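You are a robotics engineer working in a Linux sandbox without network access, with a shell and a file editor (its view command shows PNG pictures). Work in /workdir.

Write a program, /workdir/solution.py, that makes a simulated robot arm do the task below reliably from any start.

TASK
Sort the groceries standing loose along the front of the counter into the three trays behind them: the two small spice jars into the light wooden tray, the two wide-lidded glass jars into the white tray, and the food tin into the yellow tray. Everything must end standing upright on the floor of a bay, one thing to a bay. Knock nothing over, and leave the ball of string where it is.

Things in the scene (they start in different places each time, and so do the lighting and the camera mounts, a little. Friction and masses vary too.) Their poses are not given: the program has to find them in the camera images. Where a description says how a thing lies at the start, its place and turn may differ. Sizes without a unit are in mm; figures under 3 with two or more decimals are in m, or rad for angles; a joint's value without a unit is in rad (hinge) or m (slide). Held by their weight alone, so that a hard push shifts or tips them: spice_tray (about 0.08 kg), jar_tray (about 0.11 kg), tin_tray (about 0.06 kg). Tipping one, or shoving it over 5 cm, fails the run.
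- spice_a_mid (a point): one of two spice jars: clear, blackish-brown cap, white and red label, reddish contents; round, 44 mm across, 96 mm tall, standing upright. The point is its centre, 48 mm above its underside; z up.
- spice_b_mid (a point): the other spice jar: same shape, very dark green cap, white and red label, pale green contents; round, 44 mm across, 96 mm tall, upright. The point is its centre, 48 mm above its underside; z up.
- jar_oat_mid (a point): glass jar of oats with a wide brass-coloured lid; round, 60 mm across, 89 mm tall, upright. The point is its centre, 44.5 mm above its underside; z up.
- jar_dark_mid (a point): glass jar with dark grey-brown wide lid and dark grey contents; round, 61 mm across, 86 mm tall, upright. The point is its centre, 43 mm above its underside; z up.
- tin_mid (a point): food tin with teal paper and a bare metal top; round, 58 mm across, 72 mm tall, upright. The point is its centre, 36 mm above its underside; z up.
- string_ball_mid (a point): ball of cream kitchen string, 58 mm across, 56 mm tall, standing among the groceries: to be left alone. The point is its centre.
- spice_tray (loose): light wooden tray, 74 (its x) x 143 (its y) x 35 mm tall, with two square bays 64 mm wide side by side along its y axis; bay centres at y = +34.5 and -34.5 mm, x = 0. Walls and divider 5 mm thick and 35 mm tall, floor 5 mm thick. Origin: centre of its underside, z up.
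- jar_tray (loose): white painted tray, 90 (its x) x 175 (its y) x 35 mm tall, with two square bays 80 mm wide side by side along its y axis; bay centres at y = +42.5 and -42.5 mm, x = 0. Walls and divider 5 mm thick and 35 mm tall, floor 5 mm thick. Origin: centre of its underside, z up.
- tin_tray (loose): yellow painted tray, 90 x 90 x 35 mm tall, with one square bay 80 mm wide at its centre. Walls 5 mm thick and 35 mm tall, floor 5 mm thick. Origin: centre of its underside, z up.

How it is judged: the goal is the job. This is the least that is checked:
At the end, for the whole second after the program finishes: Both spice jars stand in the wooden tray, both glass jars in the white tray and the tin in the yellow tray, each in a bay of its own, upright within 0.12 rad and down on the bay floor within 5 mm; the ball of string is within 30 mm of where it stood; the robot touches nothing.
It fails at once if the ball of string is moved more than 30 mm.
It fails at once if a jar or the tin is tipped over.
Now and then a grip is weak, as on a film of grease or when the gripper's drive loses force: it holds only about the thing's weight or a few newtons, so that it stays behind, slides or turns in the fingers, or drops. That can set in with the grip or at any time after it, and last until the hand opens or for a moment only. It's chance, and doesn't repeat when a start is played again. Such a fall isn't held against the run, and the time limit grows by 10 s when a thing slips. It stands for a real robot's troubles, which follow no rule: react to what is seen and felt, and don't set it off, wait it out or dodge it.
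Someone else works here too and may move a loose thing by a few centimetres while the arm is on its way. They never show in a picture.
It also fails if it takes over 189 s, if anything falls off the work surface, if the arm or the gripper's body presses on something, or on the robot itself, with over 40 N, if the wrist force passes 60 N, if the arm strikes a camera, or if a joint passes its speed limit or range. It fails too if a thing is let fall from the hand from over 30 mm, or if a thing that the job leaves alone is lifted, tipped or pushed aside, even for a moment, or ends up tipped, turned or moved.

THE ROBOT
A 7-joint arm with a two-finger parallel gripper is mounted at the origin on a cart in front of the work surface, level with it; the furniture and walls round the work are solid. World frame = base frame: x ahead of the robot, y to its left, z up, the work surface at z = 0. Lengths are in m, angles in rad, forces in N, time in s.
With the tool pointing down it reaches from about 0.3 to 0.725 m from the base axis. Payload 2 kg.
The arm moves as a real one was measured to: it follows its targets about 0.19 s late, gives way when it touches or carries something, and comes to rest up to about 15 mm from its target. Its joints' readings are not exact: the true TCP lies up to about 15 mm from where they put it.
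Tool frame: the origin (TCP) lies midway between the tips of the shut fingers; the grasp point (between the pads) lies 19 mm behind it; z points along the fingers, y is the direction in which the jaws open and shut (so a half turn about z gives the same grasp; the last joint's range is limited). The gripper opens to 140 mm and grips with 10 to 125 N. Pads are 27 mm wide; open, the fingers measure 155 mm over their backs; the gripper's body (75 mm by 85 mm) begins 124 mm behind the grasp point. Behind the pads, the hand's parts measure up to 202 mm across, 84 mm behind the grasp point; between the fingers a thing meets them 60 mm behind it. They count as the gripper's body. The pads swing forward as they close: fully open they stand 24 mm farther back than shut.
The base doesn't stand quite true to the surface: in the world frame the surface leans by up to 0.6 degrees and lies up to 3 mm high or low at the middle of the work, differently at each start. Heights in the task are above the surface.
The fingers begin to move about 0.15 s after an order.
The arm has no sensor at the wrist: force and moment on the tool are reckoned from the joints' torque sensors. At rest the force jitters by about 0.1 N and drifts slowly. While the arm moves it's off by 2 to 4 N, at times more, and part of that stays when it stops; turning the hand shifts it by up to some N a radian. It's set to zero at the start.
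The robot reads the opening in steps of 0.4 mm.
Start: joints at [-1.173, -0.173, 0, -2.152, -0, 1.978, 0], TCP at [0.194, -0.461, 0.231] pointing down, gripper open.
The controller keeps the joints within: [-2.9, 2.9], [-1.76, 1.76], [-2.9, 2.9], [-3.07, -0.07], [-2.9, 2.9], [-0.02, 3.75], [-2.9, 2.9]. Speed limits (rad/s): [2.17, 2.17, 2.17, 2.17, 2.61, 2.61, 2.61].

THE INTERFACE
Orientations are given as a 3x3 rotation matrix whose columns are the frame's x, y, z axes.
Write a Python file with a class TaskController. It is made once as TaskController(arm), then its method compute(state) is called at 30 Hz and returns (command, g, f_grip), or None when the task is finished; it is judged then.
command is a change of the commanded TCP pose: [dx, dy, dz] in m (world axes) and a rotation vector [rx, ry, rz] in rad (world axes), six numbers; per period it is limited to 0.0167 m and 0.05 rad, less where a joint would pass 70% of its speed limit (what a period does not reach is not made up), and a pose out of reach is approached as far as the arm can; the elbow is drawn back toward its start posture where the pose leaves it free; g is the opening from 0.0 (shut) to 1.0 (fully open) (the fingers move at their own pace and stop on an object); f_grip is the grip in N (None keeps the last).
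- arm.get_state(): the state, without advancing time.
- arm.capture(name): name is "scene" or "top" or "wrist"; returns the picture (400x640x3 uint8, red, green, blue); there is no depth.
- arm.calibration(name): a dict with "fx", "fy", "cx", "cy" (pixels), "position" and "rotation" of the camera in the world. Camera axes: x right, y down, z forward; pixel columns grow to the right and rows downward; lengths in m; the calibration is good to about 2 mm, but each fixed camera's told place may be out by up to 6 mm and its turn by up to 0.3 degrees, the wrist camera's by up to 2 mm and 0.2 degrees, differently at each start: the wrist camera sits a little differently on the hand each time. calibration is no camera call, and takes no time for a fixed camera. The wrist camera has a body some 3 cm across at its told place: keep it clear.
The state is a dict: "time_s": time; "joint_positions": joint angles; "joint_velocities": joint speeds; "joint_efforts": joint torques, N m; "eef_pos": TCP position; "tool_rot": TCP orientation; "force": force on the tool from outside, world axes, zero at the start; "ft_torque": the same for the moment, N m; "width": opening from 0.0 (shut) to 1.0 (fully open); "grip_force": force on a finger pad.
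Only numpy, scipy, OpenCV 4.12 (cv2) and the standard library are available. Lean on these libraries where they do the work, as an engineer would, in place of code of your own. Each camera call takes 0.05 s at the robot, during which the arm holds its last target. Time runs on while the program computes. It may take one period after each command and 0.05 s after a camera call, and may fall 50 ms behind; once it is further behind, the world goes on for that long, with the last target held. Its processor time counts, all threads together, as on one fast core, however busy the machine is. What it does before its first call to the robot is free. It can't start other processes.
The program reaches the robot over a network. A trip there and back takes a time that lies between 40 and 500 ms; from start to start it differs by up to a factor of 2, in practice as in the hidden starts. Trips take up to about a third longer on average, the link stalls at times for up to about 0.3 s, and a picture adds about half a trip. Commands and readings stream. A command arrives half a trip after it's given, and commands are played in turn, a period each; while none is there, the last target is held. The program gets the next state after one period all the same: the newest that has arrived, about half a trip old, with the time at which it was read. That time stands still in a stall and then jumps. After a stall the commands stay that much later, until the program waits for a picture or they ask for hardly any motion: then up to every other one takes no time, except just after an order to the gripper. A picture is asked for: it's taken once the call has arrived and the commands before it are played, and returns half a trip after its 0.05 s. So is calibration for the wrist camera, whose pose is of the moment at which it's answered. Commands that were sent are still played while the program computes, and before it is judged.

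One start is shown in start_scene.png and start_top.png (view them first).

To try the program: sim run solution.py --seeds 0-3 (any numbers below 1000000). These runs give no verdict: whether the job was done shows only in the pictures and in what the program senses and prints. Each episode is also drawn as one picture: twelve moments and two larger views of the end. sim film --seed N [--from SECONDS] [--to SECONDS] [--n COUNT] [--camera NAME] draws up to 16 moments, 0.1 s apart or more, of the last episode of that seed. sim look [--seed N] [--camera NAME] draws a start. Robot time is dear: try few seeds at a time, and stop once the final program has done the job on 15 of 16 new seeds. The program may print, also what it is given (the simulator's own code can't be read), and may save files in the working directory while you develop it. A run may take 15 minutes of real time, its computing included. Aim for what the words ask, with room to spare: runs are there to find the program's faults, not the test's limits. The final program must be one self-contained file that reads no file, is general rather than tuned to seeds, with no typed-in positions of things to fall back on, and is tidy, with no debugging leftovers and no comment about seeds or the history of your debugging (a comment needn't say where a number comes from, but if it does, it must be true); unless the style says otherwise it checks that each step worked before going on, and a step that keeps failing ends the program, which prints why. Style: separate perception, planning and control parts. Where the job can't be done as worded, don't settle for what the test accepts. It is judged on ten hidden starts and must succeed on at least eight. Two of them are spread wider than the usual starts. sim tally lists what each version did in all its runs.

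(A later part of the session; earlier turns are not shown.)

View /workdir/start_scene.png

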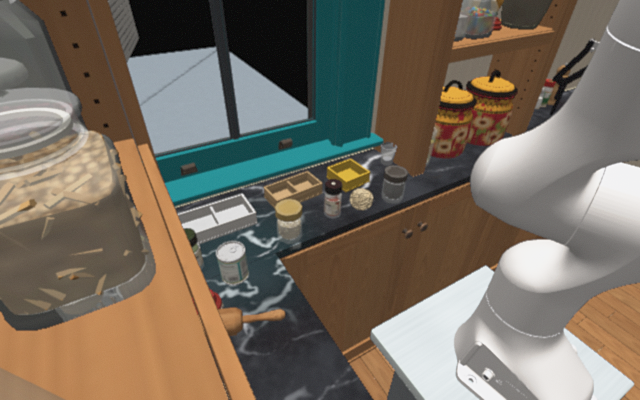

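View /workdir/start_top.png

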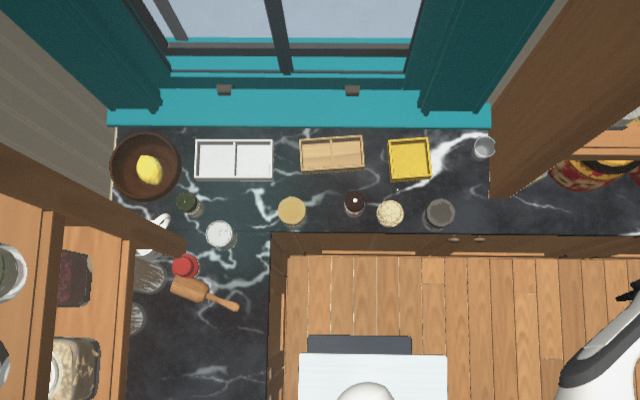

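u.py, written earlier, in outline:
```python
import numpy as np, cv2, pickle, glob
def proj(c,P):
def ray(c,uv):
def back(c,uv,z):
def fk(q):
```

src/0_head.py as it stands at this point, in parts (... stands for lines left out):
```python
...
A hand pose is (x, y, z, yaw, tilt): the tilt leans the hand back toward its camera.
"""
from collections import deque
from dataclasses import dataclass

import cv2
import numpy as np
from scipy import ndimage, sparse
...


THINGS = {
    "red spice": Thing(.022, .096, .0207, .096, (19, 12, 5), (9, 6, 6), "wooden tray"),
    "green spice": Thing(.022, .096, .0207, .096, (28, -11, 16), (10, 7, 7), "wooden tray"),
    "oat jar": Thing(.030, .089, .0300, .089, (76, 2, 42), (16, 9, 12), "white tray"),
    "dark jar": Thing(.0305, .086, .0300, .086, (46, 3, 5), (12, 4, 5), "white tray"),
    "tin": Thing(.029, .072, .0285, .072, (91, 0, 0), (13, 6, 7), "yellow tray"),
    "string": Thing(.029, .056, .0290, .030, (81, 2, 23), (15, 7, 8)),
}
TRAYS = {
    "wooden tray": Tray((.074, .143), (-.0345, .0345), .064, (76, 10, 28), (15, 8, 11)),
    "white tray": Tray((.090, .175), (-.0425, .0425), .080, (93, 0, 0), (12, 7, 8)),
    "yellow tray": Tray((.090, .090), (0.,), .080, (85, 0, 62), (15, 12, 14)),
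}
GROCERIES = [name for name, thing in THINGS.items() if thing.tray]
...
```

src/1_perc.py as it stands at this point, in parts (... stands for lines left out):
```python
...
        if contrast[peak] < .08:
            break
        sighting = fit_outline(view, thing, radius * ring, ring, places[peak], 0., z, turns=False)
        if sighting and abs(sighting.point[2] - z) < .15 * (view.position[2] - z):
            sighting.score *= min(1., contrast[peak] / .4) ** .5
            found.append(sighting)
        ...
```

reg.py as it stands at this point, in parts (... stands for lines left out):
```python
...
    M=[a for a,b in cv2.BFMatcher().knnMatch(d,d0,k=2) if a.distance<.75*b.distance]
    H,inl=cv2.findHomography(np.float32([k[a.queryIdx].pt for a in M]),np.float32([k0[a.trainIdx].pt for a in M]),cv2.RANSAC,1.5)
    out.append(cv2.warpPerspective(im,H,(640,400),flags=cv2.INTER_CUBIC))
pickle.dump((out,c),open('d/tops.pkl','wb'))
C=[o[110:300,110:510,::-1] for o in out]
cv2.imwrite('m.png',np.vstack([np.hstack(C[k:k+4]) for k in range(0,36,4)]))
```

```bash
cd /workdir; python3 - <<'E'
s=open('src/0_head.py').read()
s=s.replace("(19, 12, 5), (9, 6, 6)","(22, 10, 5), (9, 6, 6)").replace("(28, -11, 16)","(32, -10, 15)").replace("(76, 2, 42), (16, 9, 12)","(77, 0, 37), (16, 9, 12)").replace("(46, 3, 5), (12, 4, 5)","(47, 1, 5), (12, 4, 5)").replace("(91, 0, 0), (13","(90, -1, 2), (13").replace("(81, 2, 23), (15, 7, 8)","(79, 0, 22), (15, 7, 7)").replace("(76, 10, 28)","(79, 5, 28)").replace("(85, 0, 62)","(85, -4, 60)")
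s=s.replace("from dataclasses import dataclass\n","from dataclasses import dataclass\nfrom itertools import combinations, product\n")
open('src/0_head.py','w').write(s)
s=open('src/1_perc.py').read()
s=s.replace("< .15 * (view","< .2 * (view")
open('src/1_perc.py','w').write(s)
E
cat > src/2_map.py <<'E'
def assign_lids(candidates, view, lift=0.):
    """Pick at most one candidate per thing, the best in all, so that no two overlap."""
    names = list(candidates)
    options = [[(s, view.slide(s.point, THINGS[n].lid_height + lift)[:2]) for s in candidates[n]] + [(None, None)]
               for n in names]
    for choice in sorted(product(*options), key=lambda c: -sum(s.score for s, _ in c if s)):
        places = [xy for s, xy in choice if s]
        if all(np.linalg.norm(a - b) > .035 for a, b in combinations(places, 2)):
            return {n: s for n, (s, _) in zip(names, choice) if s}


class WorldMap:
    """Where the things and trays stand, and how the arm's readings are offset from that."""

    def __init__(self):
        self.things = {}             # name: xy
        self.trays = {}              # name: (xy, yaw)
        self.offset = np.zeros(3)    # arm's reading less map position, near the last wrist picture

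    def bay_centres(self, tray):
        xy, yaw = self.trays[tray]
        return [xy + turn2d(yaw) @ (0, y) for y in TRAYS[tray].bays]

    def bay_at(self, xy):
        """(tray, bay number) of the bay that holds this place, or None."""
        for tray, (_, yaw) in self.trays.items():
            for number, centre in enumerate(self.bay_centres(tray)):
                if np.abs((xy - centre) @ turn2d(yaw)).max() < TRAYS[tray].bay_width / 2:
                    return tray, number
        return None

    def floor_under(self, name):
        return BAY_FLOOR if self.bay_at(self.things[name]) else 0.

    def is_sorted(self, name):
        bay = name in self.things and self.bay_at(self.things[name])
        if not bay or bay[0] != THINGS[name].tray:
            return False
        astray = (self.things[name] - self.bay_centres(bay[0])[bay[1]]) @ turn2d(self.trays[bay[0]][1])
        return np.abs(astray).max() < TRAYS[bay[0]].bay_width / 2 - THINGS[name].radius + .005

    def free_bays(self, name):
        taken = {self.bay_at(xy) for other, xy in self.things.items() if other != name}
        tray = THINGS[name].tray
        return [number for number in range(len(TRAYS[tray].bays)) if (tray, number) not in taken]

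    def survey(self, view):
        """Find everything afresh in a top picture; returns the names of what is missing."""
        trays = {name: find_tray(view, tray, WORK_CENTRE, WORK_HALF, RIM_HEIGHT, np.arange(-.6, .61, .15))
                 for name, tray in TRAYS.items()}
        self.trays = {name: (view.slide(s.point, RIM_HEIGHT)[:2], s.yaw)
                      for name, s in trays.items() if s and s.score > .4}
        candidates = {name: [s for s in find_lids(view, thing, WORK_CENTRE, WORK_HALF, thing.lid_height, 3)
                             if s.score > .25] for name, thing in THINGS.items()}
        self.things = {name: view.slide(s.point, THINGS[name].lid_height)[:2]
                       for name, s in assign_lids(candidates, view).items()}
        return [name for name in (*THINGS, *TRAYS) if name not in self.things and name not in self.trays]

    def refresh(self, view, around, held=None):
        """Update what stands near a place from a wrist picture; returns the sightings by name."""
        def is_near(xy):
            return np.linalg.norm(xy - around) < .2

        shift, lift = self.offset[:2], self.offset[2]
        mapped = {name: np.r_[xy, THINGS[name].lid_height + self.floor_under(name)]
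                  for name, xy in self.things.items() if name != held and is_near(xy)}
        candidates = {}
        for name, point in mapped.items():
            found = find_lids(view, THINGS[name], point[:2] + shift, .06, point[2] + lift)
            candidates[name] = [s for s in found if s.score > .5 and s.seen > .45]
        sightings = assign_lids(candidates, view, lift)
        for name, sighting in sightings.items():
            if name in GROCERIES:
                view.hide_cylinder(sighting.point, THINGS[name].radius + .002, -THINGS[name].height)
        for name, (xy, yaw) in self.trays.items():
            if is_near(xy):
                found = find_tray(view, TRAYS[name], xy + shift, .06, RIM_HEIGHT + lift, yaw + np.arange(-.3, .31, .1))
                if found and found.score > .55 and found.seen > .3:
                    sightings[name], mapped[name] = found, np.r_[xy, RIM_HEIGHT]
        self._absorb(view, sightings, mapped, around)
        return sightings

    def _absorb(self, view, sightings, mapped, around):
        """Put what the sightings agree on into the offset, and the rest into the map."""
        errors, weights = [self.offset], [.05]
        for name, sighting in sightings.items():
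            error = sighting.point - mapped[name]
            if name != "string" and np.abs(error - self.offset).max() < .025:
                errors.append(error)
                weights.append(sighting.seen / (1 + (np.linalg.norm(mapped[name][:2] - around) / .08) ** 2))
        errors = np.array(errors)
        agree = np.linalg.norm(errors - np.median(errors, 0), axis=1) < .012
        if agree.any():
            self.offset = np.average(errors[agree], 0, np.array(weights)[agree])
        for name, sighting in sightings.items():
            level = mapped[name][2] + self.offset[2]
            z = level if name == "string" else (level + sighting.point[2]) / 2
            xy = view.slide(sighting.point, z)[:2] - self.offset[:2]
            if name in TRAYS:
                self.trays[name] = (xy, sighting.yaw)
            else:
                self.things[name] = xy


E
cat > src/3_plan.py <<'E'
# ----------------------------------------------------------------------------- planning

# The kitchen's fixtures, which are the same at every start: boxes (low corner, high corner)
# and upright cylinders (x, y, radius, height).
FURNITURE = np.array([
    [(-1, .415, 0), (.405, 1, 2)],        # shelves on the left
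    [(-1, .595, 0), (1, 1, 2)],           # left wall
    [(.495, -1, 0), (1, -.260, 2)],       # cupboard on the right
    [(.680, -1, 0), (1, -.095, 2)],       # window surround
    [(.680, .480, 0), (1, 1, 2)],
    [(.725, -1, 0), (1, 1, 2)],           # window
    [(.648, -1, 0), (1, 1, .045)],        # sill
])
ORNAMENTS = np.array([
    (.555, .503, .085, .075),             # fruit bowl
    (.600, -.240, .028, .075),            # drinking glass
    (.335, .397, .030, .105),             # red-capped bottle
    (.425, .490, .050, .100),             # mug
    (.290, .410, .030, .050),             # scoop
    (.277, .370, .025, .050),
    (.262, .330, .018, .035),
    (.250, .305, .015, .035),
])
COUNTER_FRONT_X, COUNTER_WING_Y = .418, .230

GRASP_BACK = .019            # from the TCP back to the grasp point, which hand poses refer to
FULL_OPENING = .140
JAW_SPARE = .032             # opening beyond a thing's width on the way down to it
RELEASE_SPARE = .020
TRAVEL_Z = .155              # the empty hand clears everything on the counter at this height
CARRY_GAP = .015             # under a carried thing, over what it passes
SIDE_GAP = .018
GOOD_CLEARANCE = .018
YAWS = np.radians(np.arange(-135, 136, 15))
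TILTS = (0., .15, .3)
PARK = np.array([.276, -.33, .20, -.87, 0.])    # out of the top camera's way


def grasp_height(thing):
    return min(.066, thing.height - .012)


def hand_rotation(yaw, tilt):
    cy, sy, ct, st = np.cos(yaw), np.sin(yaw), np.cos(tilt), np.sin(tilt)
    rows = [[cy * ct, sy, cy * st], [sy * ct, -cy, sy * st], [st, 0 * st, -ct]]
    return np.moveaxis(np.array(rows), (0, 1), (-2, -1))


def finger_spheres(opening):
    """Spheres (x, y, z, radius) that cover the fingers, in tool axes about the grasp point."""
    tip = GRASP_BACK - .024 * (opening / FULL_OPENING) ** 2.5
    spheres = []
    for side in (-1, 1):
        for back in (.005, .016, .028, .041, .055):
            radius = .0045 + .08 * back
            spheres += [(x * (.0145 - radius), side * (opening / 2 + radius), tip - back, radius) for x in (-1, 0, 1)]
        knuckle = np.array([0, side * (opening / 2 + .013), tip - .078, .021])
        spheres += list(np.linspace(knuckle, (0, side * .045, -.15, .022), 4))
    return np.array(spheres)


HAND_SPHERES = np.array([(0, 0, -.15, .05), (0, 0, -.2, .05), (0, 0, -.26, .055), (.045, .045, -.25, .04),
                         (-.085, -.021, -.21, .035), (0, 0, -.33, .055), (0, 0, -.38, .055)])


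def arm_spheres(poses, rotations):
    """Centres and radii of spheres that cover wrist and forearm, with the elbow straight up."""
    def unit(v):
        return v / np.linalg.norm(v, axis=-1, keepdims=True)

    upper, fore, kink = np.hypot(.316, .0825), np.hypot(.384, .0825), np.arctan2(.0825, .384)
    axis = rotations[:, :, 2]
    head = poses[:, :3] - (.351 - GRASP_BACK) * axis
    wrist = head - .088 * unit(head * (1, 1, 0))
    for _ in range(3):
        reach, rise = np.linalg.norm(wrist[:, :2], axis=1), wrist[:, 2] - .333
        span = np.hypot(reach, rise)
        bend = np.arccos(np.clip((span ** 2 + fore ** 2 - upper ** 2) / (2 * span * fore), -1, 1))
        pitch = np.arctan2(rise, reach) - bend - kink
        forearm = np.c_[unit(wrist[:, :2]) * np.cos(pitch)[:, None], np.sin(pitch)]
        left = unit(np.cross(forearm, axis))
        wrist = head - .088 * np.cross(axis, left)
    parts = np.array([(0, 0, .06), (0, .078, .057), (.08, .085, .045), (.16, .06, .05), (.25, 0, .07)])
    centres = wrist[:, None] - parts[:, :1] * forearm[:, None] + parts[:, 1:2] * left[:, None]
    return centres, parts[:, 2]


def box_distance(points, low, high):
    beyond = np.maximum(low - points, points - high)
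    return np.linalg.norm(np.maximum(beyond, 0), axis=-1) + np.minimum(beyond.max(-1), 0)


def polyline(points, spacing=.004):
    """Evenly spaced poses along straight pieces, counting turns as travel."""
    points = np.array(points)
    along = path_length(points)
    s = np.linspace(0, along[-1], int(along[-1] / spacing) + 2)
    return np.stack([np.interp(s, along, column) for column in points.T], 1)


def path_length(poses):
    steps = np.diff(poses, axis=0) * np.array([1, 1, 1, .2, .4])[:poses.shape[1]]
    return np.r_[0, np.cumsum(np.linalg.norm(steps, axis=1) + 1e-9)]


def rounded(path, sigma):
    """The path with its corners rounded and its ends kept."""
    pad = int(4 * sigma) + 1
    padded = np.pad(path, ((pad, pad), (0, 0)), "reflect", reflect_type="odd")
    return ndimage.gaussian_filter1d(padded, sigma, axis=0)[pad:-pad]


def with_turn(positions, start, end, window):
    """Poses along the positions that turn from one pose to the other within a share of the way."""
    share = np.clip((np.linspace(0, 1, len(positions)) - window[0]) / (window[1] - window[0]), 0, 1)
    share = share * share * (3 - 2 * share)
    return np.c_[positions, start[3:] + share[:, None] * (end[3:] - start[3:])]


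class Planner:
    TURN_WINDOWS = ((0, 1), (0, .55), (.45, 1), (.3, .7))

    def __init__(self, world):
        self.world = world

    def cylinders(self, without=None):
        standing = [(*xy, THINGS[name].radius, THINGS[name].height + self.world.floor_under(name))
                    for name, xy in self.world.things.items() if name != without]
        return np.array(standing + list(ORNAMENTS))

    def clearance(self, poses, opening, without=None, things=True):
        """For each pose, the least room between the robot and its surroundings."""
        rotations = hand_rotation(poses[:, 3], poses[:, 4])
        fingers = finger_spheres(opening)
        spheres = np.r_[fingers, HAND_SPHERES]
        hand = poses[:, None, :3] + spheres[:, :3] @ rotations.transpose(0, 2, 1)
        arm, arm_radii = arm_spheres(poses, rotations)
        centres = np.concatenate([hand, arm], 1)
        radii = np.r_[spheres[:, 3], arm_radii + .012]
        room = np.min([box_distance(centres, *box) - radii for box in FURNITURE], axis=(0, 2))
        if things:
            tips = hand[:, :len(fingers)]
            for x, y, radius, height in self.cylinders(without):
                aside = np.hypot(tips[..., 0] - x, tips[..., 1] - y) - radius
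                gap = np.hypot(np.maximum(aside, 0), np.maximum(tips[..., 2] - height, 0)) - fingers[:, 3]
                room = np.minimum(room, gap.min(1))
        wound = np.abs(np.arctan2(poses[:, 1], poses[:, 0]) - poses[:, 3]) > 2.4
        return np.where(wound, -1., room)

    def column_room(self, xy, z, opening, name, tilt):
        """For each yaw, the least clearance on the way straight down to a place."""
        heights = (z, z + .025, TRAVEL_Z)
        poses = np.array([(*xy, height, yaw, tilt) for yaw in YAWS for height in heights])
        return self.clearance(poses, opening, name).reshape(len(YAWS), -1).min(1)

    def pick_room(self, name, tilt):
        thing = THINGS[name]
        return self.column_room(self.world.things[name], grasp_height(thing), 2 * thing.radius + JAW_SPARE, name, tilt)

    def place_room(self, name, xy, tilt):
        thing = THINGS[name]
        return self.column_room(xy, grasp_height(thing) + BAY_FLOOR, 2 * thing.radius + RELEASE_SPARE, name, tilt)

    @staticmethod
    def crowding(room):
        shortfall = np.maximum(GOOD_CLEARANCE - room, 0) / GOOD_CLEARANCE
        return 2 * shortfall + 4 * shortfall ** 2

    def choose_grasp(self, name, target, yaw_now):
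        """(cost, room, yaw, tilt) of the best grasp, bearing in mind the release at `target`."""
        options = []
        for tilt in TILTS:
            room = self.pick_room(name, tilt)
            onward = (self.crowding(self.place_room(name, target, tilt))
                      + .15 * np.abs(YAWS - YAWS[:, None])).min(1)
            cost = self.crowding(room) + onward + .1 * np.abs(YAWS - yaw_now) + tilt
            best = cost.argmin()
            options.append((cost[best], room[best], YAWS[best], tilt))
        return min(options)

    def choose_release_yaw(self, name, target, yaw_now, tilt):
        return YAWS[(self.crowding(self.place_room(name, target, tilt)) + .15 * np.abs(YAWS - yaw_now)).argmin()]

    def choose_job(self, pose):
        """(name, bay number) of the move that has the most room and the safest way."""
        options = []
        for name in GROCERIES:
            if name in self.world.things and not self.world.is_sorted(name):
                xy = self.world.things[name]
                for bay in self.world.free_bays(name):
                    target = self.world.bay_centres(THINGS[name].tray)[bay]
                    way = self.route(name, xy, target)[1]
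                    options.append((way + .3 * np.linalg.norm(xy - pose[:2]), name, bay, target))
        if not options:
            raise StepFailed("no free bay for what is left")
        return min((cost + self.choose_grasp(name, target, pose[3])[0], name, bay)
                   for cost, name, bay, target in sorted(options, key=lambda o: o[:3])[:3])[1:]

    def height_to_clear(self, name, places, gap=SIDE_GAP):
        """The top of whatever a thing carried over these places would come within `gap` of."""
        reach, top = THINGS[name].radius + gap, np.zeros(places.shape[:-1])
        for x, y, radius, height in self.cylinders(name):
            top = np.maximum(top, height * (np.linalg.norm(places - (x, y), axis=-1) < radius + reach))
        for tray, (xy, yaw) in self.world.trays.items():
            corner = np.array(TRAYS[tray].size) / 2
            top = np.maximum(top, RIM_HEIGHT * (box_distance((places - xy) @ turn2d(yaw), -corner, corner) < reach))
        for low, high in FURNITURE:
            top = np.maximum(top, high[2] * (box_distance(places, low[:2], high[:2]) < reach))
        return top

    def route(self, name, start, end):
        """The way to carry a thing, and its cost: over the counter, and round what is tall."""
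        step = .006
        places = grid(WORK_HALF, step) + WORK_CENTRE
        inland = np.maximum(places[..., 0] - COUNTER_FRONT_X, places[..., 1] - COUNTER_WING_Y)
        top = np.minimum(self.height_to_clear(name, places, SIDE_GAP + .004), .2)
        cost = ndimage.gaussian_filter(1 + (top / .035) ** 2, .8) + (np.clip(.06 - inland, 0, None) / .025) ** 3
        index = np.arange(cost.size).reshape(cost.shape)
        a = np.concatenate([v.ravel() for v in (index[:-1], index[:, :-1], index[:-1, :-1], index[:-1, 1:])])
        b = np.concatenate([v.ravel() for v in (index[1:], index[:, 1:], index[1:, 1:], index[1:, :-1])])
        cost, places = cost.ravel(), places.reshape(-1, 2)
        edges = (cost[a] + cost[b]) / 2 * np.linalg.norm(places[a] - places[b], axis=1)
        node, goal = (np.linalg.norm(places - p, axis=1).argmin() for p in (start, end))
        total, onward = dijkstra(sparse.csr_matrix((edges, (a, b)), (cost.size,) * 2), False, goal, True)
        nodes = [node]
        while nodes[-1] != goal:
            nodes.append(onward[nodes[-1]])
        return rounded(polyline([start, *places[nodes[1:-1]], end]), 2.5), total[node]

    def carry(self, name, start, target, hang):
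        """Poses that carry a thing, `hang` below the grasp point, as low as is safe to above `target`."""
        places = self.route(name, start[:2], target)[0]
        end = np.array([*target, 0, self.choose_release_yaw(name, target, start[3], start[4]), start[4]])
        z = np.minimum(self.height_to_clear(name, places), .11).clip(RIM_HEIGHT) + CARRY_GAP + hang
        opening, options = 2 * THINGS[name].radius, []
        for window in self.TURN_WINDOWS:
            path = with_turn(np.c_[places, z], start, end, window)
            room = self.clearance(path, opening, things=False)
            options.append((-min(room.min(), GOOD_CLEARANCE), len(options), path))
            if room.min() >= min(GOOD_CLEARANCE, room[0], room[-1]):
                break
        room, _, path = min(options)
        if -room < -.008:
            raise StepFailed(f"no way to carry the {name} past the furniture")
        for _ in range(8):
            fixed = self.clearance(path, opening, things=False)
            tight = self.clearance(path, opening, name) < np.minimum(fixed, .012)
            if not tight.any():
                break
            path[tight, 2] += .006
        path[:, 2] = ndimage.gaussian_filter1d(ndimage.maximum_filter1d(path[:, 2], 11, mode="nearest"), 2.5, mode="nearest")
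        return path

    def transit(self, start, end, opening):
        """Poses that take the empty hand from one raised pose to another."""
        def inward(pose):
            return np.r_[min(pose[0], .42 + .12 * (pose[1] > -.2)), np.clip(pose[1], -.12, .26), pose[2]]

        middle = (start[:3] + end[:3]) / 2
        options = []
        for via in ([], [inward(middle)], [inward(start), inward(end)], [np.r_[.42, inward(middle)[1:]]]):
            positions = rounded(polyline([start[:3], *via, end[:3]], .006), 3)
            if len(positions) < 30:
                positions = polyline(positions, path_length(positions)[-1] / 30)
            for window in self.TURN_WINDOWS:
                path = with_turn(positions, start, end, window)
                room = self.clearance(polyline(path, .015), opening, things=False)
                if room.min() >= min(GOOD_CLEARANCE + .01, room[0] - .002, room[-1] - .002):
                    return path
                options.append((-room.min(), len(options), path))
        room, _, path = min(options)
        if -room < -.008:
            raise StepFailed("no way past the furniture")
        return path


E
cat > src/4_ctrl.py <<'E'
# ------------------------------------------------------------------------------ control

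class Robot:
    """Moves the hand through poses on the map. Its generators yield one command per period."""

    PERIOD = 1 / 30
    LAG = (.15, .55)         # the arm's readings trail its targets by a time in this range
    TRIM_GAIN = 2.           # 1/s

    def __init__(self, arm, world):
        self.arm, self.world = arm, world
        self.state = state = arm.get_state()
        self.sent = np.array(state["eef_pos"]), np.array(state["tool_rot"])
        self.pose = np.r_[self.grasp_point(), np.arctan2(self.sent[1][1, 0], self.sent[1][0, 0]), 0.]
        self.trim = np.zeros(3)      # added to the target to cancel sag and joint friction
        self.history = deque([(state["time_s"] - 1., self.pose[:3].copy())], maxlen=60)
        self.trimmed_at = state["time_s"]
        self.opening = FULL_OPENING
        self.lens = arm.calibration("wrist")
        self.mount = (self.sent[1].T @ (self.lens["position"] - self.sent[0]), self.sent[1].T @ self.lens["rotation"])

    def grasp_point(self):
        """The grasp point as the arm reads it."""
        return self.state["eef_pos"] - GRASP_BACK * self.state["tool_rot"][:, 2]

    def width(self):
        return self.state["width"] * FULL_OPENING

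    def target(self):
        """The pose that the hand is sent to, on the map."""
        return self.pose - np.r_[self.world.offset, 0, 0]

    def top_view(self):
        image, lens = self.arm.capture("top"), self.arm.calibration("top")
        self.state = self.arm.get_state()
        return View(image, lens, lens["position"], lens["rotation"])

    def wrist_view(self, frame=None):
        """A wrist picture, posed as if taken with the tool at `frame`, or else where it is."""
        image = self.arm.capture("wrist")
        self.state = self.arm.get_state()
        point, rotation = frame or (self.grasp_point(), self.state["tool_rot"])
        view = View(image, self.lens, point + rotation @ (self.mount[0] + (0, 0, GRASP_BACK)), rotation @ self.mount[1])
        fingers = finger_spheres(self.width())
        view.hide_spheres(point + fingers[:, :3] @ rotation.T, fingers[:, 3])
        return view

    def _update_trim(self):
        """Integrate the distance from the stretch of path on which the hand should be by now."""
        now = self.state["time_s"]
        elapsed, self.trimmed_at = min(now - self.trimmed_at, 2 * self.PERIOD), now
        times, points = (np.array(column) for column in zip(*self.history))
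        moments = now - np.linspace(*self.LAG, 60)
        errors = np.stack([np.interp(moments, times, column) for column in points.T], 1) - self.grasp_point()
        error = errors[np.linalg.norm(errors, axis=1).argmin()]
        self.trim = np.clip(self.trim + self.TRIM_GAIN * elapsed * error, -.02, .02)

    def step(self, pose, trim=True):
        """The command that aims at a pose given in the frame of the arm's readings."""
        self.pose = pose
        self.history.append((self.state["time_s"], pose[:3]))
        if trim:
            self._update_trim()
        rotation = hand_rotation(pose[3], pose[4])
        move = pose[:3] + GRASP_BACK * rotation[:, 2] + self.trim - self.sent[0]
        turn = Rotation.from_matrix(rotation @ self.sent[1].T).as_rotvec()
        move *= .016 / max(np.linalg.norm(move), .016)
        turn *= .048 / max(np.linalg.norm(turn), .048)
        self.sent = self.sent[0] + move, Rotation.from_rotvec(turn).as_matrix() @ self.sent[1]
        return np.r_[move, turn]

    def hold(self, seconds, trim=True):
        for _ in range(round(seconds / self.PERIOD)):
            yield self.step(self.pose, trim)

    def follow(self, path, speed, accel=.5, stop=None):
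        """Follow map poses with a trapezoid speed; returns False if `stop()` ended it early."""
        path = np.r_[[self.pose], np.asarray(path) + np.r_[self.world.offset, 0, 0]]
        along = path_length(path)
        done = pace = 0.
        while done < along[-1]:
            if stop and stop():
                return False
            pace = min(speed, pace + accel * self.PERIOD, max(np.sqrt(2 * accel * (along[-1] - done)) - .01, .01))
            done += pace * self.PERIOD
            yield self.step(np.array([np.interp(done, along, column) for column in path.T]))
        return True

    def move_z(self, z, speed, stop=None):
        pose = self.target()
        pose[2] = z
        return (yield from self.follow([pose], speed, stop=stop))

    def settle(self, tolerance, timeout=2., stop=None):
        """Wait until the hand rests within `tolerance` of its target; False if `stop()` ended it."""
        recent = deque(maxlen=5)
        for _ in range(round(timeout / self.PERIOD)):
            if stop and stop():
                return False
            if not recent or self.state["time_s"] > recent[-1][0]:
                recent.append((self.state["time_s"], self.grasp_point()))
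            still = len(recent) == 5 and np.linalg.norm(recent[-1][1] - recent[0][1]) < tolerance / 3
            if still and np.linalg.norm(recent[-1][1] - self.pose[:3]) < tolerance:
                break
            yield self.step(self.pose)
        return True

    def halt(self):
        """Drop the target back to where the hand is."""
        self.pose = np.r_[self.grasp_point(), self.pose[3:]]
        self.history.clear()

    def contact_guard(self, limit):
        """A test for whether the upward force on the hand has grown by `limit` since now."""
        base = self.state["force"][2]
        return lambda: self.state["force"][2] - base > limit

    def work_fingers(self, opening, speed=.08):
        """Ease the fingers to an opening, or onto a thing, and wait for them to stop."""
        start = self.width()
        for self.opening in np.linspace(start, opening, int(abs(opening - start) / speed / self.PERIOD) + 2):
            yield self.step(self.pose, trim=False)
        began, widths = self.state["time_s"], deque(maxlen=4)
        while self.state["time_s"] < began + 1.5:
            widths.append(self.width())
            if self.state["time_s"] > began + .4 and len(widths) == 4 and np.ptp(widths) < .0005:
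                break
            yield self.step(self.pose, trim=False)


E
cat > src/5_task.py <<'E'
# ------------------------------------------------------------------------------ the job

GRIP_FORCE = 45.
MAX_TRIES = 4


class Grip:
    """A thing in the hand, watched by the wrist camera."""

    def __init__(self, robot, name, lid):
        self.robot, self.name, self.thing = robot, name, THINGS[name]
        self.frame = robot.grasp_point(), robot.state["tool_rot"].copy()
        self.lid = self.lid_now = lid
        self.looked_at = robot.state["time_s"]

    def underside(self):
        """The centre of the thing's underside, in the frame of the arm's readings."""
        local = (self.lid - (0, 0, self.thing.height) - self.frame[0]) @ self.frame[1]
        return self.robot.grasp_point() + self.robot.state["tool_rot"] @ local

    def look(self):
        view = self.robot.wrist_view(self.frame)
        self.looked_at = self.robot.state["time_s"]
        found = find_lids(view, self.thing, self.lid[:2], .025, self.lid[2], 1)
        self.lid_now = found[0].point if found and found[0].score > .4 else None

    def slipped(self):
        if self.robot.state["time_s"] - self.looked_at > .35:
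            self.look()
        return self.lid_now is None or np.linalg.norm(self.lid_now - self.lid) > .006


class TaskController:
    def __init__(self, arm):
        self.world = WorldMap()
        self.planner = Planner(self.world)
        self.robot = Robot(arm, self.world)
        self.script = self.run()

    def compute(self, state):
        if state["time_s"] >= self.robot.state["time_s"]:
            self.robot.state = state
        command = next(self.script, None)
        if command is None:
            return None
        return command, float(np.clip(self.robot.opening / FULL_OPENING, 0, 1)), GRIP_FORCE

    def say(self, text):
        print(f"{self.robot.state['time_s']:6.1f} s  {text}")

    def run(self):
        try:
            yield from self.sort_all()
            self.say("done: all five stand in their bays")
        except StepFailed as failure:
            self.say(f"giving up: {failure}")

    def sort_all(self):
        tries = dict.fromkeys(GROCERIES, 0)
        self.survey()
        while not all(map(self.world.is_sorted, GROCERIES)):
            name, bay = self.planner.choose_job(self.robot.target())
            tries[name] += 1
            try:
                grip = yield from self.pick(name, bay)
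                yield from self.place(grip, bay)
                self.say(f"{name} stands in the {THINGS[name].tray}")
                if not all(map(self.world.is_sorted, GROCERIES)):
                    continue
            except StepFailed as failure:
                self.say(str(failure))
                yield from self.robot.work_fingers(2 * THINGS[name].radius + RELEASE_SPARE)
                yield from self.robot.move_z(TRAVEL_Z, .12)
                if tries[name] >= MAX_TRIES:
                    raise
            yield from self.travel(PARK)
            yield from self.robot.settle(.02)
            self.survey()

    def survey(self):
        for _ in range(3):
            missing = self.world.survey(self.robot.top_view())
            if not missing:
                return
        raise StepFailed(f"cannot find standing: {', '.join(missing)}")

    def travel(self, pose):
        path = self.planner.transit(self.robot.target(), np.array(pose), self.robot.opening)
        yield from self.robot.follow(path, .28)

    def look(self, grip=None):
        view = self.robot.wrist_view()
        if grip:
            view.hide_cylinder(grip.underside(), grip.thing.radius + .003, grip.thing.height)
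        return self.world.refresh(view, self.robot.target()[:2], grip and grip.name)

    def pick(self, name, bay):
        robot, world, thing = self.robot, self.world, THINGS[name]
        robot.opening = 2 * thing.radius + JAW_SPARE
        for _ in range(4):
            target = world.bay_centres(thing.tray)[bay]
            _, room, yaw, tilt = self.planner.choose_grasp(name, target, robot.pose[3])
            yield from self.travel([*world.things[name], TRAVEL_Z, yaw, tilt])
            yield from robot.settle(.004)
            if name not in self.look():
                raise StepFailed(f"the {name} is not where it was seen")
            room_now = self.planner.pick_room(name, tilt)[np.abs(YAWS - yaw).argmin()]
            if np.linalg.norm(world.things[name] - robot.target()[:2]) < .02 and room_now > min(room - .004, .01):
                break
        else:
            raise StepFailed(f"cannot get above the {name}")
        if room_now < 0:
            raise StepFailed(f"no room for the fingers round the {name}")
        floor = world.floor_under(name)
        above = np.array([*world.things[name], thing.height + floor + .035, yaw, tilt])
        down = np.array([*above[:2], grasp_height(thing) + floor, yaw, tilt])
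        touched = robot.contact_guard(7.)
        if not ((yield from robot.follow(rounded(polyline([robot.target(), above, down]), 1.5), .07, stop=touched))
                and (yield from robot.settle(.002, stop=touched))):
            robot.halt()
            raise StepFailed(f"touched something on the way down to the {name}")
        for _ in range(3):
            lid = self.lid_between_fingers(name)
            miss = lid[:2] - robot.grasp_point()[:2]
            if np.linalg.norm(miss) < .003:
                break
            yield from robot.follow([robot.target() + np.r_[miss, 0, 0, 0]], .03)
            yield from robot.settle(.002)
        yield from robot.work_fingers(2 * thing.radius - .014)
        if abs(robot.width() - 2 * thing.radius) > .007:
            raise StepFailed(f"the fingers did not close on the {name}")
        return Grip(robot, name, self.lid_between_fingers(name))

    def lid_between_fingers(self, name):
        thing, world = THINGS[name], self.world
        level = thing.height + world.floor_under(name) + world.offset[2]
        found = find_lids(self.robot.wrist_view(), thing, self.robot.grasp_point()[:2], .02, level, 1)
        if not found or found[0].score < .4:
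            raise StepFailed(f"the {name} is not between the fingers")
        return found[0].point

    def place(self, grip, bay):
        robot, world, name, thing = self.robot, self.world, grip.name, grip.thing
        hang = robot.target()[2] - world.floor_under(name)
        path = self.planner.carry(name, robot.target(), world.bay_centres(thing.tray)[bay], hang)
        if not ((yield from robot.move_z(path[0, 2], .08, grip.slipped))
                and (yield from robot.follow(path, .15, stop=grip.slipped))):
            raise StepFailed(f"the {name} slipped")
        for _ in range(5):
            if not (yield from robot.settle(.002, stop=grip.slipped)):
                raise StepFailed(f"the {name} slipped")
            if thing.tray not in self.look(grip):
                raise StepFailed(f"cannot see the {thing.tray}")
            miss = world.bay_centres(thing.tray)[bay] + world.offset[:2] - grip.underside()[:2]
            yield from robot.follow([robot.target() + np.r_[miss, 0, 0, 0]], .06)
            if np.linalg.norm(miss) < .003:
                break
        touched = robot.contact_guard(4.)
        if (yield from robot.move_z(hang + BAY_FLOOR + .008, .05, touched)):
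            if (yield from robot.move_z(hang + BAY_FLOOR - .006, .02, touched)):
                yield from robot.settle(.002, .5, touched)
        robot.halt()
        height = robot.target()[2] - hang - BAY_FLOOR
        self.say(f"down at {height*1e3:.1f} {touched()}")
        yield from robot.work_fingers(2 * thing.radius + RELEASE_SPARE)
        world.things[name] = grip.underside()[:2] - world.offset[:2]
        yield from robot.move_z(TRAVEL_Z, .12)
        yield from robot.settle(.006)
        if name not in self.look() or not world.is_sorted(name):
            raise StepFailed(f"the {name} does not stand in its bay")
E
cat > hook.py <<'E'


# ---- development logging
import pickle, time as _t
np.set_printoptions(precision=1,suppress=True,linewidth=170)
_Base=TaskController
class _Arm:
    def __init__(s,a): s.a=a; s.pics=[]
    def get_state(s): return s.a.get_state()
    def calibration(s,n): return s.a.calibration(n)
    def capture(s,n):
        im=s.a.capture(n); s.pics.append((n,im,s.a.get_state())); return im
class TaskController(_Base):
    def __init__(s,arm):
        s.A=_Arm(arm); s.log=[]; s.notes=[]; s.looks=[]; super().__init__(s.A)
    def say(s,t): s.notes.append((s.robot.state['time_s'],t)); super().say(t)
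    def look(s,*a,**k):
        old=dict(s.world.things); old.update({n:v[0] for n,v in s.world.trays.items()})
        r=super().look(*a,**k)
        new=dict(s.world.things); new.update({n:v[0] for n,v in s.world.trays.items()})
        s.looks.append((s.robot.state['time_s'],s.robot.target(),s.world.offset.copy(),{n:(v.score,v.seen,new[n]-old[n],v.point) for n,v in r.items()},new,dict(s.world.trays)))
        for n in r:
            if np.linalg.norm(new[n]-old[n])>.012: s.say(f'[dev] {n} moved {(new[n]-old[n])*1e3}')
        return r
    def compute(s,state):
        r=super().compute(state)
        s.log.append((state,s.robot.pose.copy(),s.robot.trim.copy(),s.robot.opening,s.world.offset.copy()))
        if r is None or (len(s.log)%300==0):
            if not hasattr(s,'fn'): s.fn='/workdir/d/run_%08x.pkl'%(int(abs(s.robot.lens['cx'])*1e9)&0xffffffff)
            if r is None:
                print('[dev] log',s.fn)
                pickle.dump(dict(log=s.log,pics=s.A.pics,notes=s.notes,looks=s.looks,lens=s.robot.lens,mount=s.robot.mount,top=s.A.calibration('top'),grip=_GL),open(s.fn,'wb'))
        return r
_GL=[]
_gl=Grip.look
def _look(s,*a):
    r=_gl(s,*a); _GL.append((s.robot.state['time_s'],s.name,None if s.lid_now is None else s.lid_now-s.lid)); return r
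Grip.look=_look
E
cat > mk.sh <<'E'
cat src/[0-9]_*.py > solution.py; cat solution.py hook.py > dev.py
E
sh mk.sh
cat > t2.py <<'E'
from u import *
from solution import *
import time,solution
tops,c=pickle.load(open('d/tops.pkl','rb'))
for k,im in enumerate(tops):
    w=WorldMap();t0=time.time();m=w.survey(View(im,c,c['position'],c['rotation']));t1=time.time();P=Planner(w)
    pose=np.array([.194,-.461,.25,-1.173,0]);txt=''
    for i in range(5):
        n,b=P.choose_job(pose);th=THINGS[n];tg=w.bay_centres(th.tray)[b]
        _,room,yaw,tilt=P.choose_grasp(n,tg,pose[3]);e=np.array([*w.things[n],TRAVEL_Z,yaw,tilt])
        op=2*th.radius+JAW_SPARE;tr=P.transit(pose,e,op);e[2]=grasp_height(th)
        pa=P.carry(n,e,tg,e[2]);pose=pa[-1].copy();pr=P.place_room(n,tg,tilt)[np.abs(YAWS-pose[3]).argmin()]
        txt+='| %s y%4d>%4d t%.2f r%2d/%2d/%2d/%2d h%3d '%(n[:3],np.degrees(yaw),np.degrees(pose[3]),tilt,P.clearance(tr,op).min()*1e3,room*1e3,P.clearance(pa,2*th.radius,n).min()*1e3,pr*1e3,(pa[:,2].max()-e[2])*1e3)
        w.things[n]=tg;pose[2]=TRAVEL_Z
    print(k,m,'%.1f %.1f'%(t1-t0,time.time()-t1),txt,int(P.clearance(P.transit(pose,PARK,op),op).min()*1e3))
log,Pp=pickle.load(open('d/p2.pkl','rb'));out=[]
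for j in (3,6,9,12,15,21):
  for n,im,c,st in Pp[j:j+2]:
    v=View(im,c,c['position'],c['rotation']);R=st['tool_rot'];g=st['eef_pos']-.019*R[:,2];f=np.r_[finger_spheres(st['width']*.14),HAND_SPHERES]
    C=g+f[:,:3]@R.T;r=f[:,3]
    if n=='top':
        a,ar=arm_spheres(np.array([[*g,0,0]]),R[None]);C=np.r_[C,a[0]];r=np.r_[r,ar]
    else: C=C[:-7];r=r[:-7]
    o=im[...,::-1].copy()
    for p,rr,d in zip(v.project(C),r,(C-v.position)@v.rotation[:,2]): cv2.circle(o,tuple(int(a) for a in p),int(v.focal[0]*rr/d),(0,0,255))
    out.append(o)
cv2.imwrite('m.png',np.vstack([np.hstack(out[k:k+3]) for k in range(0,12,3)]))
E
python3 t2.py
```

View /workdir/m.png

```text
0 [] 1.4 0.9 | red y -59> -59 t0.00 r48/34/36/25 h 49 | oat y -59> -59 t0.00 r39/49/44/28 h 49 | tin y -59> -59 t0.00 r50/46/31/31 h 49 | dar y  75>  75 t0.30 r21/19/27/30 h 71 | gre y  59> -89 t0.00 r33/20/19/23 h 71  23
1 [] 1.3 0.9 | oat y -59> -59 t0.00 r56/27/29/20 h 49 | tin y -29> -29 t0.00 r19/19/19/22 h 49 | gre y -29> -29 t0.00 r22/32/32/47 h 49 | dar y -59> -59 t0.00 r43/28/14/20 h 49 | red y 105> 105 t0.15 r20/25/30/33 h 49  42
2 [] 1.2 0.9 | oat y -59> -59 t0.00 r58/57/59/18 h 49 | gre y  75>  75 t0.30 r22/21/26/25 h 49 | red y  75>  75 t0.00 r29/29/29/29 h 49 | tin y  29>  29 t0.15 r42/45/18/18 h 49 | dar y  45>  45 t0.00 r18/30/26/21 h 49  40
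3 [] 1.3 0.9 | red y -59> -59 t0.00 r32/28/24/38 h 49 | gre y -59> -59 t0.15 r27/27/26/19 h 49 | dar y -59> -59 t0.00 r42/55/40/31 h 87 | tin y -59> -14 t0.00 r43/21/36/23 h 59 | oat y  90>  45 t0.15 r35/21/24/19 h 71  32
4 [] 1.3 0.9 | red y -59> -59 t0.00 r48/54/35/35 h 49 | tin y -59> -59 t0.00 r35/57/38/18 h 49 | dar y -90> -90 t0.00 r22/23/23/34 h 71 | gre y  29> 105 t0.15 r43/23/ 1/23 h 49 | oat y  90>  90 t0.00 r23/23/23/29 h 49  42
5 [] 1.3 1.0 | tin y -29> -29 t0.00 r54/21/27/22 h 49 | dar y -29> -29 t0.00 r32/25/30/37 h 49 | gre y -29> -29 t0.00 r45/31/32/28 h 49 | oat y -59>  45 t0.15 r24/25/15/17 h 71 | red y  90>  59 t0.30 r19/ 9/12/16 h 71  16
6 [] 1.3 0.9 | red y -59> -59 t0.00 r37/38/36/23 h 49 | tin y -59> -59 t0.00 r36/57/41/23 h 49 | oat y -45> -45 t0.00 r58/40/51/20 h 49 | dar y  45>  45 t0.00 r50/64/-2/18 h 49 | gre y  59>  59 t0.00 r26/23/24/21 h 49  31
7 [] 1.3 0.9 | red y -59> -59 t0.15 r28/28/-6/21 h 49 | tin y -29> -29 t0.00 r23/56/33/22 h 49 | gre y -59> -59 t0.00 r44/31/22/17 h 49 | oat y  90>  90 t0.15 r34/17/27/24 h 49 | dar y  90>  90 t0.30 r11/ 2/ 9/20 h 49  46
8 [] 1.3 0.9 | dar y -59> -59 t0.00 r52/46/32/34 h 49 | tin y -59> -59 t0.00 r34/45/47/27 h 49 | gre y -14> -14 t0.00 r45/77/25/22 h 49 | oat y -59> -59 t0.00 r43/78/30/27 h 49 | red y  90>  59 t0.15 r47/21/20/13 h 49  34
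9 [] 1.3 0.9 | dar y -59> -59 t0.00 r61/37/54/27 h 49 | red y -29> -29 t0.00 r47/98/24/21 h 71 | oat y -45> -45 t0.00 r24/37/26/20 h 71 | gre y  75> -45 t0.00 r20/16/12/14 h 71 | tin y  90>  90 t0.30 r12/ 3/11/42 h 49  54
10 [] 1.3 0.9 | red y -59> -59 t0.00 r48/44/37/23 h 49 | tin y -14> -14 t0.00 r43/80/29/25 h 49 | dar y -45> -45 t0.15 r21/21/19/22 h 49 | oat y  75>  75 t0.30 r24/19/27/21 h 49 | gre y  90>  90 t0.00 r20/20/20/26 h 71  25
11 [] 1.2 0.9 | gre y -59> -59 t0.00 r48/53/49/28 h 49 | tin y -59> -59 t0.00 r43/43/53/34 h 49 | oat y   0>   0 t0.15 r26/26/28/62 h 71 | red y -59> -59 t0.00 r44/42/-5/19 h 71 | dar y  75>  75 t0.00 r22/19/20/20 h 71  20
12 [] 1.3 0.9 | red y -75> -75 t0.00 r28/32/-5/21 h 49 | oat y -75> -75 t0.00 r13/118/71/36 h 49 | gre y -75> -75 t0.00 r48/28/23/17 h 49 | tin y -75> -75 t0.00 r42/28/32/26 h 49 | dar y -45> -59 t0.00 r17/17/17/25 h 49  55
13 [] 1.3 0.9 | dar y -59> -59 t0.00 r61/47/59/44 h 49 | oat y -75> -75 t0.00 r27/27/22/29 h 49 | red y -75> -75 t0.00 r45/39/23/35 h 87 | tin y -14> -14 t0.00 r49/51/49/25 h 49 | gre y  90> -75 t0.30 r24/13/20/21 h 71  38
14 [] 1.3 0.9 | red y -59> -59 t0.00 r48/29/36/39 h 49 | dar y -59> -59 t0.00 r43/64/60/35 h 49 | gre y -59> -59 t0.00 r40/52/25/25 h 49 | tin y -45> -45 t0.00 r39/36/38/21 h 49 | oat y -45> -45 t0.00 r16/18/12/18 h 49  18
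15 [] 1.2 0.9 | oat y -59> -59 t0.00 r58/52/33/32 h 49 | tin y -59> -59 t0.00 r45/35/25/17 h 49 | red y -45> -45 t0.00 r19/19/17/30 h 49 | dar y -59> -59 t0.00 r43/46/18/22 h110 | gre y  75>  75 t0.15 r22/23/ 6/20 h 49  26
16 [] 1.2 0.8 | red y -59> -29 t0.00 r32/22/18/17 h 49 | oat y -45> -45 t0.00 r18/26/54/21 h 49 | tin y -90> -90 t0.00 r21/21/20/24 h 49 | gre y -45> -45 t0.00 r24/121/17/12 h 49 | dar y  90>  59 t0.30 r12/ 2/ 9/16 h 71  50
17 [] 1.3 0.9 | dar y -59> -59 t0.00 r61/40/48/33 h 49 | tin y -75> -45 t0.00 r26/26/24/18 h 49 | oat y -59> -59 t0.00 r57/85/41/26 h110 | red y -59> -59 t0.00 r38/19/39/28 h 71 | gre y  90>  90 t0.30 r14/ 2/ 9/24 h 49  41
18 [] 1.2 1.0 | tin y -59> -59 t0.00 r61/41/48/28 h 49 | red y -59> -59 t0.00 r45/73/42/40 h 71 | oat y -59> -59 t0.00 r32/25/32/26 h 71 | gre y -59> -59 t0.00 r22/22/ 7/19 h 71 | dar y -45> -45 t0.00 r23/25/23/17 h 71  38
19 [] 1.3 0.9 | oat y -45> -45 t0.00 r58/42/29/20 h 49 | gre y -45> -45 t0.00 r45/58/57/38 h 49 | tin y  59>  59 t0.15 r47/46/20/19 h 49 | dar y -45> -45 t0.00 r20/32/23/17 h 49 | red y -59> -59 t0.15 r20/20/20/18 h 49  40
20 [] 1.3 0.9 | oat y -59> -59 t0.00 r58/52/47/31 h 49 | red y -59> -59 t0.00 r48/140/67/32 h 49 | tin y -59> -59 t0.00 r43/26/36/18 h 49 | dar y  14> -75 t0.00 r28/21/14/18 h 49 | gre y -45> -59 t0.00 r18/19/-1/23 h 49  32
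21 [] 1.3 1.0 | tin y -29> -29 t0.00 r63/30/26/22 h 49 | dar y -45> -45 t0.00 r58/19/31/29 h 49 | red y -29> -29 t0.00 r28/28/24/54 h 49 | oat y -59> -59 t0.00 r46/40/-1/20 h 49 | gre y  75> -75 t0.30 r-2/-9/-2/20 h 49  40
22 [] 1.3 0.9 | red y -59> -59 t0.00 r40/42/42/43 h 49 | dar y -75> -75 t0.00 r30/30/30/30 h 49 | gre y -75> -75 t0.00 r45/52/23/34 h 49 | tin y  90>  90 t0.00 r24/19/24/42 h 70 | oat y  90>  90 t0.15 r48/20/29/35 h 71  42
23 [] 1.3 0.9 | tin y -59> -59 t0.00 r74/45/25/30 h 49 | gre y -59> -59 t0.00 r43/54/37/40 h 49 | dar y -59> -59 t0.00 r40/28/44/35 h 49 | red y  90>  90 t0.15 r45/24/10/19 h103 | oat y  90>  90 t0.30 r14/ 3/ 9/28 h 49  51
24 [] 1.3 0.9 | gre y -59> -59 t0.00 r48/23/40/55 h 49 | dar y  29>  29 t0.00 r28/18/28/32 h 49 | red y  59>  59 t0.15 r38/58/25/19 h 49 | tin y -29> -29 t0.15 r35/63/32/18 h 49 | oat y  90>  90 t0.30 r 9/ 0/ 6/25 h 49  34
25 [] 1.2 0.9 | oat y -59> -59 t0.00 r58/39/52/23 h 49 | dar y -29> -45 t0.00 r28/28/24/19 h 49 | gre y -45> -45 t0.00 r45/33/35/34 h 71 | tin y  45>  45 t0.15 r43/52/20/20 h 70 | red y -29> -90 t0.00 r21/24/19/25 h 71  25
26 [] 1.2 0.8 | oat y -59> -59 t0.00 r45/46/44/32 h 49 | gre y -59> -59 t0.00 r43/30/50/30 h 49 | red y -59> -59 t0.00 r40/33/24/24 h 71 | tin y  90>  90 t0.15 r45/32/25/23 h 49 | dar y  90>  90 t0.30 r26/21/28/24 h 71  28
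27 [] 1.2 0.8 | oat y -59> -59 t0.00 r58/26/54/31 h 49 | gre y -29> -29 t0.00 r46/36/55/20 h 49 | tin y -75> -59 t0.15 r18/18/18/18 h 49 | dar y  29>  59 t0.30 r15/15/15/24 h 49 | red y  90>  59 t0.30 r43/17/25/14 h 49  40
28 [] 1.2 0.8 | dar y -59> -59 t0.00 r61/39/49/35 h 49 | gre y -45> -45 t0.00 r49/39/52/19 h 49 | oat y -45> -45 t0.00 r50/82/12/19 h 71 | red y  45>  45 t0.00 r19/41/19/15 h 49 | tin y  90>  90 t0.30 r19/15/22/36 h 49  51
29 [] 1.3 1.0 | tin y -75> -29 t0.00 r17/19/18/20 h 49 | oat y -29> -29 t0.00 r20/21/35/23 h 49 | dar y  45>  45 t0.00 r54/53/24/18 h 49 | red y  29>  29 t0.00 r29/94/24/22 h 49 | gre y 135>  59 t0.30 r24/22/25/14 h 71  37
30 [] 1.2 0.9 | red y -59> -59 t0.00 r48/34/26/41 h 49 | dar y -59> -59 t0.00 r45/44/49/34 h 49 | tin y -45> -29 t0.00 r53/20/44/18 h 49 | oat y -59> -59 t0.00 r43/36/ 8/23 h 71 | gre y  90> -75 t0.30 r19/10/18/24 h 71  40
31 [] 1.2 0.8 | red y -59> -59 t0.00 r48/22/30/33 h 49 | dar y -59> -59 t0.00 r51/43/65/40 h 49 | tin y  45>  29 t0.15 r18/18/25/21 h 49 | oat y  45>  45 t0.00 r46/64/27/19 h 71 | gre y -29> -59 t0.00 r32/30/14/18 h 71  18
32 [] 1.2 0.9 | red y -59> -59 t0.00 r48/30/33/26 h 49 | dar y -45> -45 t0.00 r34/32/44/21 h 49 | oat y -45> -45 t0.00 r21/21/12/17 h 71 | tin y  90>  29 t0.15 r20/21/39/22 h119 | gre y  45> 105 t0.15 r16/16/ 1/23 h 71  24
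33 [] 1.3 0.9 | red y -59> -59 t0.00 r48/21/29/31 h 49 | tin y -59> -59 t0.00 r48/104/17/17 h 49 | gre y -59> -59 t0.00 r17/92/14/21 h 49 | dar y -59> -59 t0.00 r21/40/41/19 h 49 | oat y 119> 119 t0.15 r23/23/23/19 h119  51
Traceback (most recent call last):
  File "/workdir/t2.py", line 12, in <module>
    pa=P.carry(n,e,tg,e[2]);pose=pa[-1].copy();pr=P.place_room(n,tg,tilt)[np.abs(YAWS-pose[3]).argmin()]
  File "/workdir/solution.py", line 594, in carry
    raise StepFailed(f"no way to carry the {name} past the furniture")
solution.StepFailed: no way to carry the tin past the furniture
```

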